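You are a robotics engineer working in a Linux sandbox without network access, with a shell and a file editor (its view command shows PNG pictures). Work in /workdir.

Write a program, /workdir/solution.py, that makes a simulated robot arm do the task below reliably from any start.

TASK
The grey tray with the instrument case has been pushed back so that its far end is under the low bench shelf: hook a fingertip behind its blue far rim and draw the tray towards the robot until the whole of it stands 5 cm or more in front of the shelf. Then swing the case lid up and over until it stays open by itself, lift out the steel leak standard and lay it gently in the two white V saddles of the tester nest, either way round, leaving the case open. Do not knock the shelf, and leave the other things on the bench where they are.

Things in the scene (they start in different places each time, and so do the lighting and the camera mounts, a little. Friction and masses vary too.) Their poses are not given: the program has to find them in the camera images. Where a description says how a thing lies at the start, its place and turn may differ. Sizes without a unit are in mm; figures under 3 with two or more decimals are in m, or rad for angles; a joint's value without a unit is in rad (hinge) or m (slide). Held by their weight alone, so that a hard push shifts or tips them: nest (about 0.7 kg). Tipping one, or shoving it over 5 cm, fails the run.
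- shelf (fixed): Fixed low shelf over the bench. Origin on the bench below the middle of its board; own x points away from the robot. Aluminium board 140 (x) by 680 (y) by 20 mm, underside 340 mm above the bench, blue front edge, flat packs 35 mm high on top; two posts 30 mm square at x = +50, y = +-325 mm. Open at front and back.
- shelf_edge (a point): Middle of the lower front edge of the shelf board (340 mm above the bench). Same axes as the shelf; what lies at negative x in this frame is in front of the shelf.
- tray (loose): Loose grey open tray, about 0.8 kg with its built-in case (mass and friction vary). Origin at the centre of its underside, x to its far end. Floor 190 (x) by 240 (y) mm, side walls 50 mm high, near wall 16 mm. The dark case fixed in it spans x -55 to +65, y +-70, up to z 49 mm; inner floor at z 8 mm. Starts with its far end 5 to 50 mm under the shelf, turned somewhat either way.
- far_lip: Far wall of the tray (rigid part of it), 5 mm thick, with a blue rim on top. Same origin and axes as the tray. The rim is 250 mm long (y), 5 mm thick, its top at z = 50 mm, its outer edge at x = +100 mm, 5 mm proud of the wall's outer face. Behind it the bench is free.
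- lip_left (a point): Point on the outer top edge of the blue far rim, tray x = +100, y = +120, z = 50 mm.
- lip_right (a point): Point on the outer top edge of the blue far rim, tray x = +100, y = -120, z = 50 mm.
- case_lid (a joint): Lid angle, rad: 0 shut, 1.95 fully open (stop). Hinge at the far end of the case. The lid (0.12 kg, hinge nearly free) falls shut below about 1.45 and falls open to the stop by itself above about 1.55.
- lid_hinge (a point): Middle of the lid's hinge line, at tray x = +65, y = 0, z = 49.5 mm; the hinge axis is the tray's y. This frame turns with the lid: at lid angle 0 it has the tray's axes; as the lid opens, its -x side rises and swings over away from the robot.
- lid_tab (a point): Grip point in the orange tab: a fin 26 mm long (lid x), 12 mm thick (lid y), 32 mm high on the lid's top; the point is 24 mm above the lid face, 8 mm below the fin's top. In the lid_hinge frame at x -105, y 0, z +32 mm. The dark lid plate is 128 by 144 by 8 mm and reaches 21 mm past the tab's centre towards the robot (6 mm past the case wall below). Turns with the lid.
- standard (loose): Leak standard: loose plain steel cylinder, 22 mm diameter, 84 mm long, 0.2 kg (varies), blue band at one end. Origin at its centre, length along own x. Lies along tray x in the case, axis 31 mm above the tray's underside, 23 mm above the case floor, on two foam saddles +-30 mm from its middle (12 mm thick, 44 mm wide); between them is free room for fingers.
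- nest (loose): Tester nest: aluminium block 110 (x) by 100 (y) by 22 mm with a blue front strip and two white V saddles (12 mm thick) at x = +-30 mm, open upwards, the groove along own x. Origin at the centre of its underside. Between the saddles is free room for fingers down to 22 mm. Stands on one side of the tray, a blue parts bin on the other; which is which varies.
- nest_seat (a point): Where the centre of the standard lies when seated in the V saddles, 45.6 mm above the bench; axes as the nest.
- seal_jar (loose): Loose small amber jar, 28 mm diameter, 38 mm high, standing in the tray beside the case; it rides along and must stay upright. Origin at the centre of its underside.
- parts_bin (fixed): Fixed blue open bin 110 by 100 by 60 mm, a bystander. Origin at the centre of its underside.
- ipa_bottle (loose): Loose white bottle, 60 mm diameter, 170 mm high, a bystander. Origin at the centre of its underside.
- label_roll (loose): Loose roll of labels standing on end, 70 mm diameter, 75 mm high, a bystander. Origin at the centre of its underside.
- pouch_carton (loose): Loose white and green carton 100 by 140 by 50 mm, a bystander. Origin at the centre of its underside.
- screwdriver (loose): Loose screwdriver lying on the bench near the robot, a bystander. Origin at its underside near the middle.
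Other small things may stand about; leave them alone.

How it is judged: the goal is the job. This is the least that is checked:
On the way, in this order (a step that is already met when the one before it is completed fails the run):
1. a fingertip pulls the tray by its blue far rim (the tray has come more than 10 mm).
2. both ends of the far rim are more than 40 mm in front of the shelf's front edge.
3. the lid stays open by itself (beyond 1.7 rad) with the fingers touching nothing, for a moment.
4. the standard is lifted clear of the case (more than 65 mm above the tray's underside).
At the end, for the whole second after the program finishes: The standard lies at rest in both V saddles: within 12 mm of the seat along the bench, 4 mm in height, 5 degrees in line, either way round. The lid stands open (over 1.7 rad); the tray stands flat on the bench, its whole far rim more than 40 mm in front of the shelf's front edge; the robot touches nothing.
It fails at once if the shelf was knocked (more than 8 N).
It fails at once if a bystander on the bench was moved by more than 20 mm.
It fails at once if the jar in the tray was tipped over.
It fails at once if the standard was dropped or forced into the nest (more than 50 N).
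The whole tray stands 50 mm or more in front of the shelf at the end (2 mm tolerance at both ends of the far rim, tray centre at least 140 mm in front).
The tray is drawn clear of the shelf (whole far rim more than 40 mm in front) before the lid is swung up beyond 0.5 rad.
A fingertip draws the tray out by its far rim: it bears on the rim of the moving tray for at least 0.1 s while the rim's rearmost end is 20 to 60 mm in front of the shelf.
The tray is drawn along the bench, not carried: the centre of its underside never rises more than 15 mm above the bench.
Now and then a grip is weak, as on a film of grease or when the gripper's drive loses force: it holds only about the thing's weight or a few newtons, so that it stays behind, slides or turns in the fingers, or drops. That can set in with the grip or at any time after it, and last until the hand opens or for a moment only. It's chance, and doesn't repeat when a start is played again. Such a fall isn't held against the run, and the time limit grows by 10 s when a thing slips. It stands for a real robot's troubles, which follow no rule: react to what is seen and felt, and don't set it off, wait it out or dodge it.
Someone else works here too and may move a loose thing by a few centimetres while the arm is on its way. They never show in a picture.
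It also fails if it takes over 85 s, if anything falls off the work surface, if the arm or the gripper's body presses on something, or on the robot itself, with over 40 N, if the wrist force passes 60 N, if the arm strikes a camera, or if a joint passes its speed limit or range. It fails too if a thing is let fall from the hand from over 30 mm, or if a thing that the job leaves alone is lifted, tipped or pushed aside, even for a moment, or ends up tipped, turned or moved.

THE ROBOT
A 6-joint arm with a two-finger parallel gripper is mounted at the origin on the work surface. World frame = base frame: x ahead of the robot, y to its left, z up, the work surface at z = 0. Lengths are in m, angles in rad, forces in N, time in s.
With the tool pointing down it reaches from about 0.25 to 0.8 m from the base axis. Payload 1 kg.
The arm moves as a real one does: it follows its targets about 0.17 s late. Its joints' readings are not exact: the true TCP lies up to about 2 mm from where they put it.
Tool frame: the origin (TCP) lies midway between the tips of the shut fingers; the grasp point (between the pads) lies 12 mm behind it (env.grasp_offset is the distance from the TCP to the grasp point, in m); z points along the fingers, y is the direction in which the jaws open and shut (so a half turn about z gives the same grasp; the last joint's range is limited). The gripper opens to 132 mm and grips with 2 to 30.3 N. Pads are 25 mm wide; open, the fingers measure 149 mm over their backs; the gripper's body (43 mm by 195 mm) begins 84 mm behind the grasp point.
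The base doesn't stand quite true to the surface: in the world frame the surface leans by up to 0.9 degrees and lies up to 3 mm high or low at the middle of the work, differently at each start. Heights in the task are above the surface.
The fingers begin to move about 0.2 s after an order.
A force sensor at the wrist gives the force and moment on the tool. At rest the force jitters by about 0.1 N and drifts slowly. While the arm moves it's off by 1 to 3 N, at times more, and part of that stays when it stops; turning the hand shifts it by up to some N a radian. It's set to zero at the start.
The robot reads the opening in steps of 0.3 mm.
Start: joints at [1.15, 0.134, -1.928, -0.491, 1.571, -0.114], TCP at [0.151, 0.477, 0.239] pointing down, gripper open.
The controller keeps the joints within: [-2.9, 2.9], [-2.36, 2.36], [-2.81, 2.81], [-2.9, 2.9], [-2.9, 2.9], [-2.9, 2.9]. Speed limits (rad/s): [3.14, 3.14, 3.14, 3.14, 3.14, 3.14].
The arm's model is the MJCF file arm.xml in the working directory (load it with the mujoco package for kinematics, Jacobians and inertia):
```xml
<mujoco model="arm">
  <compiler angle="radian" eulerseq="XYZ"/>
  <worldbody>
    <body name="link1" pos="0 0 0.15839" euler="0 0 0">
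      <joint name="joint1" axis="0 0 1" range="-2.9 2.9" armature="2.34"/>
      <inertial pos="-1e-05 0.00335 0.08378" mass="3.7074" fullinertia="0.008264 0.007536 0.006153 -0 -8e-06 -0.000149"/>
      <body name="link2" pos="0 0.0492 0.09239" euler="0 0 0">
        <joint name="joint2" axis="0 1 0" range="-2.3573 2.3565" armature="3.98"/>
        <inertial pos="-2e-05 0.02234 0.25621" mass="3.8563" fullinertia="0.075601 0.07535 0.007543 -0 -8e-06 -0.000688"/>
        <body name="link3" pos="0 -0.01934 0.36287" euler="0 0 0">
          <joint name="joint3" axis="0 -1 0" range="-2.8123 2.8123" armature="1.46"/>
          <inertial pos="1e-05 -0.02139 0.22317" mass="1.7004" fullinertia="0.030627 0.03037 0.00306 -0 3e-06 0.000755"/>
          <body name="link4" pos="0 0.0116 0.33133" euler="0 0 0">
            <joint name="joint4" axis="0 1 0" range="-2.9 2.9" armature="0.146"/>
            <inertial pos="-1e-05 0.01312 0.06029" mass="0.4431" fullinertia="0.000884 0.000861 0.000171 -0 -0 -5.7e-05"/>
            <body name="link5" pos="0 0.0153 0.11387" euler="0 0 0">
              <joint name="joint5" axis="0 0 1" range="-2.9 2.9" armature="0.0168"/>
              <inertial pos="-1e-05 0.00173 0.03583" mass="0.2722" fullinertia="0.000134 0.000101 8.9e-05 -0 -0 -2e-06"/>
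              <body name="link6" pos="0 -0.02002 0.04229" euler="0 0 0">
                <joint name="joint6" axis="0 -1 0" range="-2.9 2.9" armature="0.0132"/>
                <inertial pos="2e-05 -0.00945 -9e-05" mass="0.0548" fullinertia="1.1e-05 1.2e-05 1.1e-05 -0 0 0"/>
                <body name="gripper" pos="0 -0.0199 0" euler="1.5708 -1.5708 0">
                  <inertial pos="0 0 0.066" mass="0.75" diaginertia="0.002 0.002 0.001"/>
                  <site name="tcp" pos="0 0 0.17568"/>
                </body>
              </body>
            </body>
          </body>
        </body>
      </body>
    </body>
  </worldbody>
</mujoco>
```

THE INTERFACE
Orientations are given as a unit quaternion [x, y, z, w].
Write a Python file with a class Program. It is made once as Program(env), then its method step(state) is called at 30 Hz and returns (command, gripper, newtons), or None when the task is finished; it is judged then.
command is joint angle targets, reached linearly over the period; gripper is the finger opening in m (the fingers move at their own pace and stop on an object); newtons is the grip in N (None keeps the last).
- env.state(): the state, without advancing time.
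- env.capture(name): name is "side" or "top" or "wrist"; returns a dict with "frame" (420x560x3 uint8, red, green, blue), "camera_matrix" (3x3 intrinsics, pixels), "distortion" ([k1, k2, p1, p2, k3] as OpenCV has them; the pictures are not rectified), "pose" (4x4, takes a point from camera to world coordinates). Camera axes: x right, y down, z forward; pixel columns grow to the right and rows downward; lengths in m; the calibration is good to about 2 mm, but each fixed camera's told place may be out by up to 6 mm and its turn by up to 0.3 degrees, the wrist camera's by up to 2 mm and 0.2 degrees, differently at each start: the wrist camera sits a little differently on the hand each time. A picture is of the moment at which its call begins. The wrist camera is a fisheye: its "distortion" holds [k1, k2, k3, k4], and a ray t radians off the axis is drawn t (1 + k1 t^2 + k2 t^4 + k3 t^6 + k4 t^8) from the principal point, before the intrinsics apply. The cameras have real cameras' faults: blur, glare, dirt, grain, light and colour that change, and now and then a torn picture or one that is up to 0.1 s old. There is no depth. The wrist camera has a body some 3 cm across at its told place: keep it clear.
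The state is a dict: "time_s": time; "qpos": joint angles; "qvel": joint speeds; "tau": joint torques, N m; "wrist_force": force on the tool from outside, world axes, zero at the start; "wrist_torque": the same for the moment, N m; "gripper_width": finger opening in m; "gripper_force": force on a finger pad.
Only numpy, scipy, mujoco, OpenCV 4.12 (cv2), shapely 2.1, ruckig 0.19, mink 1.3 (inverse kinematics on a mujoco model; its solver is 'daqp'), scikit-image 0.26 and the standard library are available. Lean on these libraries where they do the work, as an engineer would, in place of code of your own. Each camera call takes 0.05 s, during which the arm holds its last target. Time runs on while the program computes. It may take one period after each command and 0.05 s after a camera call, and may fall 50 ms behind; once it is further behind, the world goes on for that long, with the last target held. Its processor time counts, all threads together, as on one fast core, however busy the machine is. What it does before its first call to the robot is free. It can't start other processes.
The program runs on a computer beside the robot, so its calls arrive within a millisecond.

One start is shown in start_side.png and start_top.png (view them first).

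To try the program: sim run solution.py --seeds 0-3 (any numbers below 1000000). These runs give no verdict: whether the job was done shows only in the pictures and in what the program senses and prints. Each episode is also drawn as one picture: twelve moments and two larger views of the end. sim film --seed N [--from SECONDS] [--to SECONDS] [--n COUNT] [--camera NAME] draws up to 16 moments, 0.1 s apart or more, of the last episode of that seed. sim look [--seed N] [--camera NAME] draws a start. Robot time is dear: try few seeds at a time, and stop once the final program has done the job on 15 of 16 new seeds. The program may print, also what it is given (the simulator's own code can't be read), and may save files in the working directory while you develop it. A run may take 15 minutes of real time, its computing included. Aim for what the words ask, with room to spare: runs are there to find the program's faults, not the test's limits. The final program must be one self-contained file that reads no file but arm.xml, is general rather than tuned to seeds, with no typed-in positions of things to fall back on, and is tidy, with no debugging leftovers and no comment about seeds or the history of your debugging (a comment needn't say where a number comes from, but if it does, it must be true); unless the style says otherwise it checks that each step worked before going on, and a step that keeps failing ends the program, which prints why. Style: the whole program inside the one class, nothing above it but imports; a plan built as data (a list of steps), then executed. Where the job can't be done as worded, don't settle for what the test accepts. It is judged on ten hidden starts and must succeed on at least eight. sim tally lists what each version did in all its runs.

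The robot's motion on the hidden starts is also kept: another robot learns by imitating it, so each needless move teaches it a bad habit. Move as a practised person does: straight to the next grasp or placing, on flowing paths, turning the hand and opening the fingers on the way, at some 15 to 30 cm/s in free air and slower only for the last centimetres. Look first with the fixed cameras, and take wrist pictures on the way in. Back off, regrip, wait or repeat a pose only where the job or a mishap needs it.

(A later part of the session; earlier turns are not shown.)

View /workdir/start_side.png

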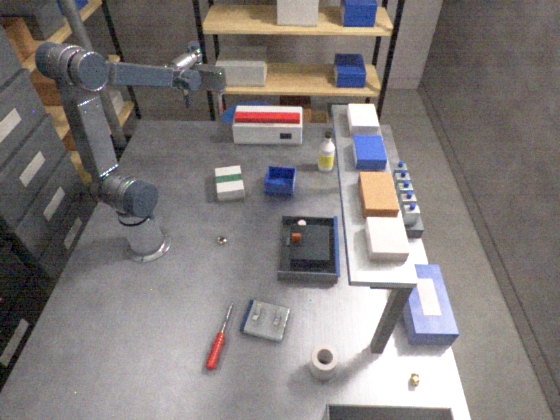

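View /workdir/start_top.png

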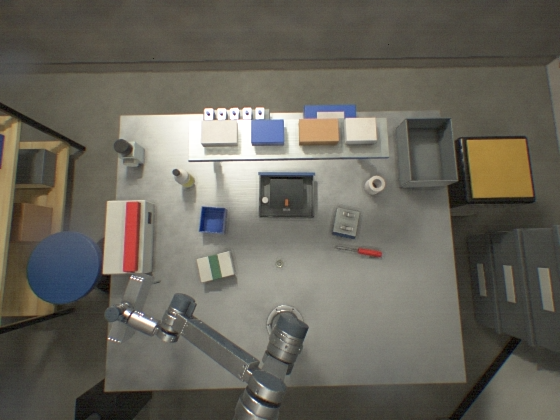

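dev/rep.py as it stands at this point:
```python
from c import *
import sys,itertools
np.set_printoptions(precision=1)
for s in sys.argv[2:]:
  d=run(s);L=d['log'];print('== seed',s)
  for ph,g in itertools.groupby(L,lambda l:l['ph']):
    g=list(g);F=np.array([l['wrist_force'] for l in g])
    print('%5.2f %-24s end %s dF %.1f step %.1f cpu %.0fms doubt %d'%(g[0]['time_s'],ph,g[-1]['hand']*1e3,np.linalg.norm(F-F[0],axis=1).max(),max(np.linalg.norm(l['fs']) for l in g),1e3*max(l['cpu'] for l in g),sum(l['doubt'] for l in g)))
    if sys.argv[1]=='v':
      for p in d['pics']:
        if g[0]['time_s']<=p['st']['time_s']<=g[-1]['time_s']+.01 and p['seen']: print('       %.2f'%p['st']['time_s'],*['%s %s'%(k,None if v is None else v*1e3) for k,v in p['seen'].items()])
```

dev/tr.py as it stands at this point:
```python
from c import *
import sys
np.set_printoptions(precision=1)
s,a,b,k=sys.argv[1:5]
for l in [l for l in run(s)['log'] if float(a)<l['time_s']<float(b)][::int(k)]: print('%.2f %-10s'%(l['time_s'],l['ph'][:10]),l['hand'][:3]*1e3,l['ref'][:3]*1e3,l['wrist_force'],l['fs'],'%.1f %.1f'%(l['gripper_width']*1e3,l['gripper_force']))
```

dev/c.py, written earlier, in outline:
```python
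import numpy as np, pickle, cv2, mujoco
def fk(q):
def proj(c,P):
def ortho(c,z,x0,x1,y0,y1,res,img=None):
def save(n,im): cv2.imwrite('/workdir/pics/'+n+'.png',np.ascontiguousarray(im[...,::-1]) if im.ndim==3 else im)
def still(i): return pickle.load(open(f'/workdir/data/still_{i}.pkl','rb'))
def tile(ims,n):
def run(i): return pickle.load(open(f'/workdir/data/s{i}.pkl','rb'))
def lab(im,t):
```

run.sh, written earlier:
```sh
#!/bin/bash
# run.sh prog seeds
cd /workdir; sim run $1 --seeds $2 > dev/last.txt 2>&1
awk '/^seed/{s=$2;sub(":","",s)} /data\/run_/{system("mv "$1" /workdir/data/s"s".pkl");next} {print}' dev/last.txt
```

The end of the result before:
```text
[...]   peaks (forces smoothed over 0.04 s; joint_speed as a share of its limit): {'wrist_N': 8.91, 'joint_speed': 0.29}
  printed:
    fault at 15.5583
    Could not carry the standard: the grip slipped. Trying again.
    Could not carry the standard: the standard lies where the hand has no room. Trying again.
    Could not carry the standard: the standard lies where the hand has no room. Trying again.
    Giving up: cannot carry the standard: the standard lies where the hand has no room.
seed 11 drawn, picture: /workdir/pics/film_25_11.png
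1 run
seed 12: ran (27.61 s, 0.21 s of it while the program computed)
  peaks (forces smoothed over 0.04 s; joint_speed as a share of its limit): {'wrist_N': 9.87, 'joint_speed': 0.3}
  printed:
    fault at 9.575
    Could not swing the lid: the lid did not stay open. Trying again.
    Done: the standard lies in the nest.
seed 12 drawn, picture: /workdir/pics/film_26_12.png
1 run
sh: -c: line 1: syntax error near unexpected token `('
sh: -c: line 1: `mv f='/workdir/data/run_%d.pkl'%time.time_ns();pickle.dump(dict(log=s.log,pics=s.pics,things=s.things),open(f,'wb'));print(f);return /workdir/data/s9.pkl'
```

```bash
cd /workdir; rm -f data/run_*.pkl; sed -i 's|/data\\/run_/{|/^ *\\/workdir\\/data\\/run_/{|' dev/run.sh; sim film --seed 9 --from 14 --to 36 --n 16 --camera wrist; sim film --seed 10 --from 14.6 --to 23 --n 12 --camera wrist; sim film --seed 11 --from 15.6 --to 19 --n 8 --camera wrist; cd dev; python rep.py v 10 11 | sed -n '/recover_st/,/== seed/p' | cut -c1-130 | head -70; python rep.py q 12
```

```text
picture: /workdir/pics/part_0_9.png
picture: /workdir/pics/part_1_10.png
picture: /workdir/pics/part_2_11.png
15.18 recover_standard         end [ 475.6 -145.4  115.2    2.   260.2] dF 3.6 step 1.9 cpu 21ms doubt 0
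       16.25 seated None
17.67 grip_standard            end [ 471.2 -144.1   28.    18.8  258.1] dF 1.9 step 1.5 cpu 77ms doubt 0
       17.73 loose [ 472.1 -144.8   16.8   20.    38.4]
       17.98 loose [ 471.9 -144.8   15.6   17.7   42.5]
       18.23 loose [ 471.9 -144.4   15.1   22.2   39.7]
       18.48 loose [ 471.8 -149.8   15.5  -19.2   51.6]
       18.73 loose [ 471.5 -143.9   14.6   11.7   33.4]
18.92 check_standard_gripped   end [ 471.9 -145.    20.2   17.   260.9] dF 9.2 step 4.9 cpu 2ms doubt 0
20.02 recover_standard         end [ 472.  -145.1  114.9   18.2  260.5] dF 5.2 step 3.8 cpu 39ms doubt 0
       21.45 seated None
21.97 grip_standard            end [ 470.3 -144.8   29.    39.1  259.3] dF 2.0 step 1.6 cpu 80ms doubt 0
       22.03 loose [ 471.1 -143.    10.1   35.6   -9.3]
       22.28 loose [ 471.3 -144.3    9.9   74.2  -15.2]
       22.53 loose [ 470.9 -142.5    9.8   25.7  -21.5]
       22.78 loose [ 471.  -141.8   10.5   16.6  -24.2]
       23.03 loose [ 470.8 -141.7   10.8    9.4  -33. ]
23.22 check_standard_gripped   end [ 471.1 -142.8   20.2   25.   260.6] dF 2.6 step 2.3 cpu 3ms doubt 0
24.32 recover_standard         end [ 471.7 -142.1  115.2   27.1  261.5] dF 4.2 step 3.1 cpu 41ms doubt 0
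       25.75 seated None
26.23 grip_standard            end [ 471.4 -141.7   28.4   35.7  258.9] dF 2.3 step 1.4 cpu 80ms doubt 0
       26.30 loose [ 471.7 -140.    10.5   41.2  -14.7]
       26.55 loose [ 471.6 -139.8   10.5   36.8  -20.2]
       26.80 loose [ 471.5 -139.5   10.5   30.5  -25.6]
       27.05 loose [ 471.3 -138.9   10.8   22.5  -24.5]
       27.30 loose [ 471.2 -138.7   11.1   16.   -30.7]
27.48 check_standard_gripped   end [ 471.9 -142.1   20.3   30.6  261.3] dF 4.9 step 3.3 cpu 1ms doubt 0
28.58 recover_standard         end [ 472.  -143.2  115.1   30.4  260.9] dF 7.4 step 6.3 cpu 38ms doubt 0
       30.02 seated None
30.50 grip_standard            end [ 473.3 -144.7   28.9  185.3  259.1] dF 2.1 step 1.8 cpu 80ms doubt 0
       30.57 loose [ 473.4 -143.9   18.6  161.4   27.1]
       30.82 loose [ 473.5 -145.    17.6  185.3   29.4]
       31.07 loose [ 473.6 -145.4   16.8  206.2   35.1]
       31.32 loose [ 472.5 -138.7   15.3  103.1   37.9]
       31.57 loose [ 473.4 -145.6   16.3  213.2   31.8]
31.75 check_standard_gripped   end [ 473.7 -145.1   20.1  186.   260.9] dF 7.2 step 3.4 cpu 2ms doubt 0
== seed 11
16.34 recover_standard         end [ 498.1 -369.6  115.5   42.3  259.2] dF 2.6 step 1.5 cpu 23ms doubt 0
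       17.44 seated None
       17.74 seated None
       18.04 seated None
== seed 12
 0.00 survey                   end [ 150.9  476.5  249.5 1264.    -1.4] dF 0.0 step 0.0 cpu 297ms doubt 0
 0.39 hook_rim                 end [666.5  54.3  82.3 -86.  450.8] dF 4.0 step 3.7 cpu 56ms doubt 0
 3.89 check_hooked             end [666.8  54.   72.1 -86.3 449.9] dF 2.3 step 1.1 cpu 16ms doubt 0
 4.08 draw_tray                end [523.8  16.9  85.7 -56.7 452. ] dF 7.5 step 4.7 cpu 29ms doubt 0
 6.24 grip_tab                 end [ 371.    36.3   92.1 -106.7  161.3] dF 2.6 step 2.5 cpu 42ms doubt 0
 7.56 check_tab_gripped        end [ 370.7   37.7   84.5 -102.1  161.4] dF 4.4 step 3.1 cpu 46ms doubt 0
 8.11 swing_lid                end [ 457.1   27.   195.5 -104.7  265.2] dF 6.6 step 8.4 cpu 9ms doubt 0
11.44 check_lid_open           end [ 418.2   32.1  132.9 -103.3  265. ] dF 3.1 step 2.0 cpu 8ms doubt 0
12.04 recover_lid              end [ 417.9   32.5  132.3 -102.4  264.3] dF 0.4 step 0.7 cpu 1ms doubt 0
12.11 hook_rim                 end [545.5  23.3  78.6 -90.8 444.4] dF 2.3 step 1.9 cpu 41ms doubt 0
13.36 check_hooked             end [547.   21.6  68.7 -93.2 447.6] dF 1.5 step 1.6 cpu 23ms doubt 0
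13.51 draw_tray                end [522.8  29.5  85.6 -31.1 449.6] dF 2.9 step 2.8 cpu 28ms doubt 0
14.81 grip_tab                 end [370.7  37.3  94.6 -57.2 161. ] dF 2.9 step 2.0 cpu 36ms doubt 0
16.06 check_tab_gripped        end [370.4  37.6  85.2 -52.3 161.7] dF 2.3 step 1.9 cpu 1ms doubt 0
16.59 swing_lid                end [456.3  33.2 195.4 -52.3 264.6] dF 8.0 step 10.2 cpu 8ms doubt 0
19.86 grip_standard            end [426.9  29.2  44.8  62.2 260.1] dF 2.7 step 1.5 cpu 23ms doubt 0
21.36 check_standard_gripped   end [427.5  28.1  32.   48.4 261. ] dF 6.0 step 3.5 cpu 1ms doubt 0
21.82 carry_standard           end [ 458.1 -326.9   51.3 -215.9  262.6] dF 5.5 step 3.5 cpu 38ms doubt 0
25.23 leave_standard           end [ 459.7 -328.4  101.4 -215.4  268.1] dF 4.2 step 5.2 cpu 2ms doubt 0
26.19 check_seated             end [ 459.4 -328.1  106.  -215.3  267.6] dF 1.2 step 1.8 cpu 7ms doubt 0
```

View /workdir/pics/part_0_9.png

View /workdir/pics/part_1_10.png

View /workdir/pics/part_2_11.png

```bash
cd /workdir/dev; python rep.py v 12 | sed -n 1,24p; python rep.py v 12 | grep cased; python tr.py 12 4 6.3 3; python -c "
from c import *
d=run(12);print(d['things']);w=[p for p in d['pics'] if p['name']=='wrist']
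save('a',tile([gam(d['pics'][0]['frame'])]+[gam(min(w,key=lambda p:abs(p['st']['time_s']-t))['frame']) for t in (5.9,7.4,21.1)],2))"
```

View /workdir/pics/a.png

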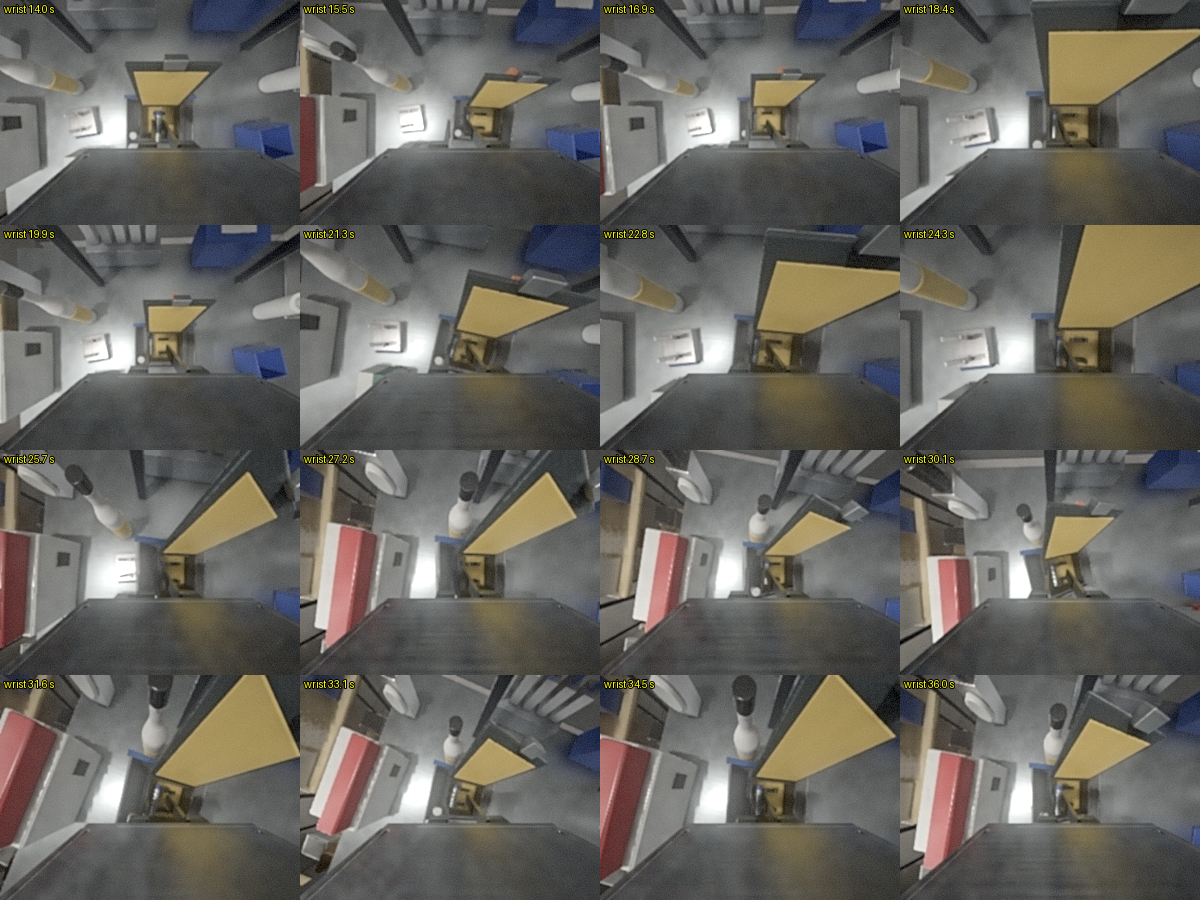

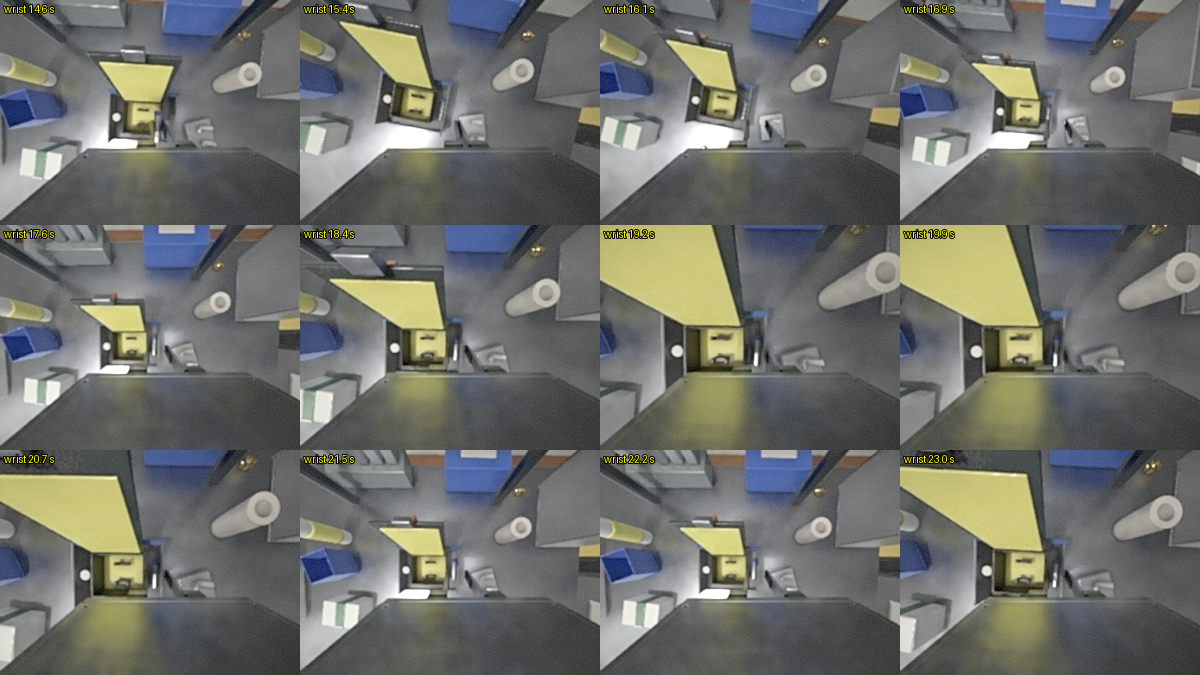

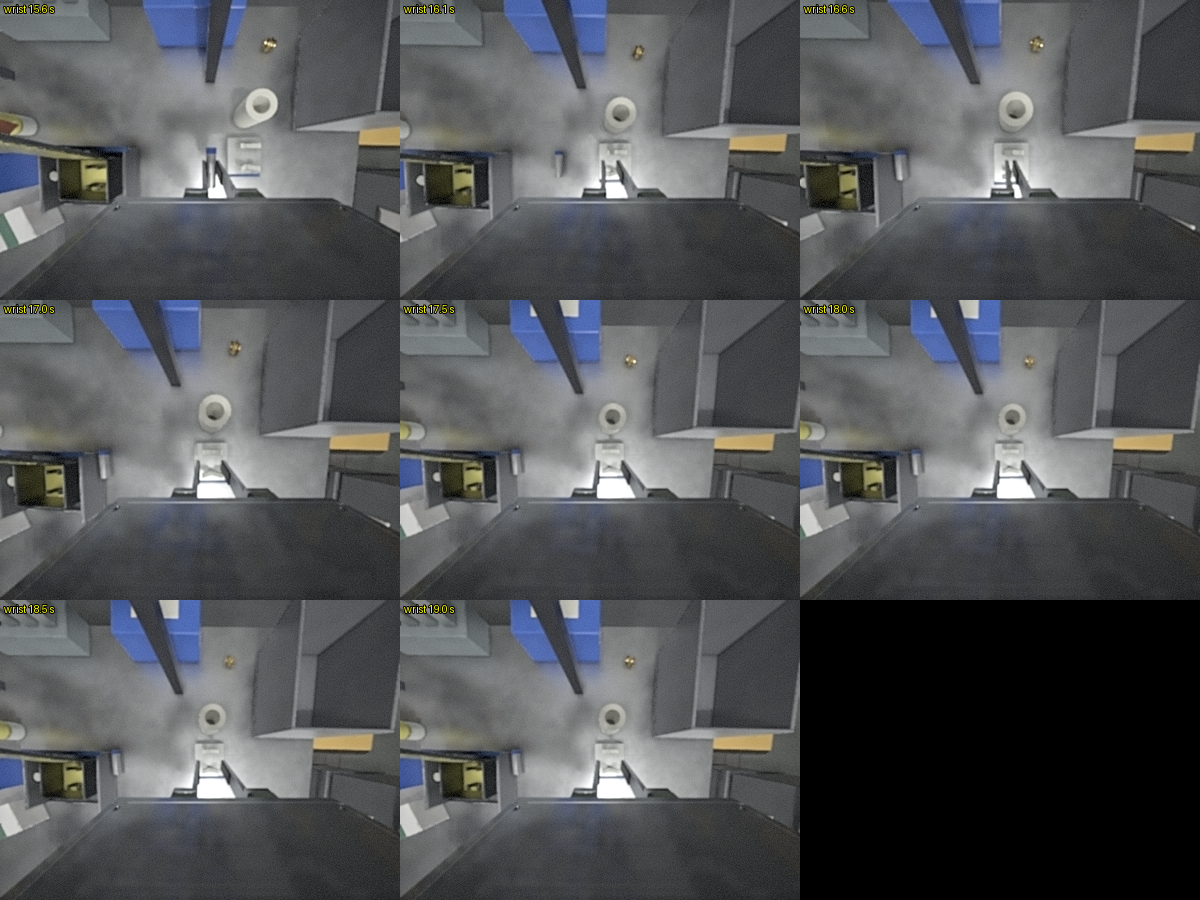

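```text
== seed 12
 0.00 survey                   end [ 150.9  476.5  249.5 1264.    -1.4] dF 0.0 step 0.0 cpu 297ms doubt 0
 0.39 hook_rim                 end [666.5  54.3  82.3 -86.  450.8] dF 4.0 step 3.7 cpu 56ms doubt 0
       1.99 tray [543.3  64.2   1.5 -80.2   0. ]
       2.24 tray [541.2  64.5   2.6 -78.7   0. ]
       2.49 tray [539.3  64.7   3.3 -81.4   0. ]
       2.74 tray [537.7  65.4   4.8 -84.7   0. ]
       2.99 tray [537.2  65.    4.1 -86.6   0. ]
       3.24 tray [536.4  64.5   3.6 -86.    0. ]
       3.49 tray [535.8  65.1   4.9 -90.6   0. ]
       3.74 tray [536.2  64.2   4.4 -87.9   0. ]
 3.89 check_hooked             end [666.8  54.   72.1 -86.3 449.9] dF 2.3 step 1.1 cpu 16ms doubt 0
       3.99 tray None
 4.08 draw_tray                end [523.8  16.9  85.7 -56.7 452. ] dF 7.5 step 4.7 cpu 29ms doubt 0
       5.81 tray [ 410.1   31.4    2.8 -102.6   -0. ]
       6.06 tray [ 410.2   31.6    2.2 -105.6   -0. ]
 6.24 grip_tab                 end [ 371.    36.3   92.1 -106.7  161.3] dF 2.6 step 2.5 cpu 42ms doubt 0
       6.31 tray [ 410.    32.1    2.2 -106.8   -0. ]
       6.56 tray [ 409.9   33.     2.8 -107.5   -0. ]
       6.81 tray [ 410.2   33.3    0.5 -102.    -0. ]
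       7.06 tray [ 411.1   34.    -0.  -102.3    0. ]
       7.31 tray [411.9  33.9   0.4 -99.6   0. ]
 7.56 check_tab_gripped        end [ 370.7   37.7   84.5 -102.1  161.4] dF 4.4 step 3.1 cpu 46ms doubt 0
       7.56 tray [ 411.8   34.1    0.3 -100.7    0. ]
       20.02 cased [427.3  32.6  31.5 -61.3   0. ]
       20.27 cased [427.4  27.6  31.5  84.5   0. ]
       20.52 cased [426.7  28.8  31.4  49.7   0. ]
       20.77 cased None
       21.02 cased None
       21.27 cased [426.8  28.6  31.4  67.1   0. ]
4.08 draw_tray  [666.8  53.7  65.8] [664.4  53.2  55.4] [0.3 2.9 0.3] [-0.   1.3  0.7] 70.1 0.0
4.17 draw_tray  [666.5  53.4  59.5] [657.4  53.9  55.4] [0.3 1.9 0.1] [-0.6  0.4 -0.1] 70.1 0.0
4.28 draw_tray  [666.2  53.1  56.3] [650.4  54.5  55.4] [ 0.7  1.9 -0.7] [-0.3  0.3 -0.5] 70.1 0.0
4.38 draw_tray  [666.4  53.1  57.2] [642.7  54.4  55.4] [ 1.7  1.9 -0.1] [ 0.7  0.4 -0.2] 70.1 0.0
4.47 draw_tray  [660.5  53.1  54. ] [630.2  50.7  55.4] [ 1.1  1.8 -0. ] [0.4 0.  0. ] 70.1 0.0
4.58 draw_tray  [652.6  53.   52.9] [617.8  47.1  55.4] [1.4 1.4 0.1] [ 0.5 -0.6  0.6] 70.1 0.0
4.67 draw_tray  [644.9  53.   54.5] [605.3  43.4  55.4] [ 3.5  1.5 -1.6] [ 4.2 -0.6 -2.1] 70.1 0.9
4.78 draw_tray  [634.9  52.3  55.3] [592.8  39.8  55.4] [ 4.7  3.1 -0.9] [ 2.9  0.6 -0.8] 70.1 1.0
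4.88 draw_tray  [622.9  49.5  55.2] [580.3  36.1  55.4] [ 3.5  2.8 -0.2] [2.2 0.5 0.4] 70.1 0.9
4.97 draw_tray  [610.5  45.8  55.1] [567.9  32.5  55.4] [ 3.5  2.3 -0.4] [2.2 1.2 0. ] 70.1 0.9
5.08 draw_tray  [598.1  42.1  55.1] [555.4  28.8  55.4] [ 3.2  1.7 -1.5] [ 1.3  0.2 -0.9] 70.1 0.8
5.17 draw_tray  [585.6  38.4  55.1] [542.9  25.2  55.4] [ 2.7  4.  -0.9] [-1.2  1.3 -0.6] 70.1 0.8
5.28 draw_tray  [573.2  34.8  55.1] [530.4  21.5  55.4] [ 3.8  2.5 -0.9] [-0.   0.6 -0. ] 70.1 0.8
5.38 draw_tray  [560.7  31.1  55.2] [523.1  19.4  55.4] [ 3.   3.3 -1.1] [-0.2  0.3  0. ] 70.1 0.8
5.47 draw_tray  [548.3  27.4  55.2] [523.1  19.4  55.4] [ 1.2  1.5 -0.3] [-1.3 -0.9  0.3] 70.1 0.8
5.58 draw_tray  [536.3  23.9  55.1] [523.1  19.4  55.4] [ 2.3  2.2 -0.9] [-0.7 -0.2  0.2] 70.1 0.8
5.67 draw_tray  [527.7  21.3  55. ] [525.3  19.4  63.8] [ 2.   1.8 -1.5] [-0.8 -0.5 -0.5] 70.1 0.8
5.78 draw_tray  [524.4  20.1  55.1] [525.6  19.4  78.9] [ 2.5  2.6 -0.8] [-0.4 -0.2  0. ] 70.1 0.7
5.92 draw_tray  [524.4  19.6  58.8] [523.   19.8  89.9] [ 1.2  2.2 -0.2] [-1.4 -0.7  0.8] 70.1 0.0
6.03 draw_tray  [525.2  19.5  65.9] [504.3  21.7  96.6] [ 0.6  1.9 -1.3] [-1.9 -0.9 -0.2] 70.1 0.0
6.17 draw_tray  [524.9  17.   82.8] [481.3  24.1 102.3] [0.6 1.9 1.1] [-2.1 -1.2  2.1] 70.1 0.0
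6.28 grip_tab   [519.2  17.4  90.5] [458.9  26.5 106.8] [ 0.3  2.  -0.2] [-1.7  0.   1.1] 70.1 0.0
{'shelf': array([0.61  , 0.094 , 0.    , 0.0033, 0.    ]), 'tray': array([ 0.4114,  0.0357,  0.0005, -0.0527,  0.    ]), 'nest': array([ 0.4556, -0.3287, -0.0005, -0.2055,  0.    ]), 'bin': array([0.47  , 0.3653, 0.    , 0.2917, 0.    ]), 'carton': array([ 0.3106,  0.2661,  0.    , -0.45  ,  0.    ]), 'screwdriver': array([ 0.3249, -0.3902,  0.    , -0.4167,  0.    ]), 'open lid': array([ 0.4763,  0.0322,  0.05  , -0.0527, -1.95  ]), 'held': array([-0.    , -0.0027,  0.0019,  0.    , -0.2423]), 'seated': array([ 0.457 , -0.3289,  0.0464, -0.2107,  0.    ])}
```

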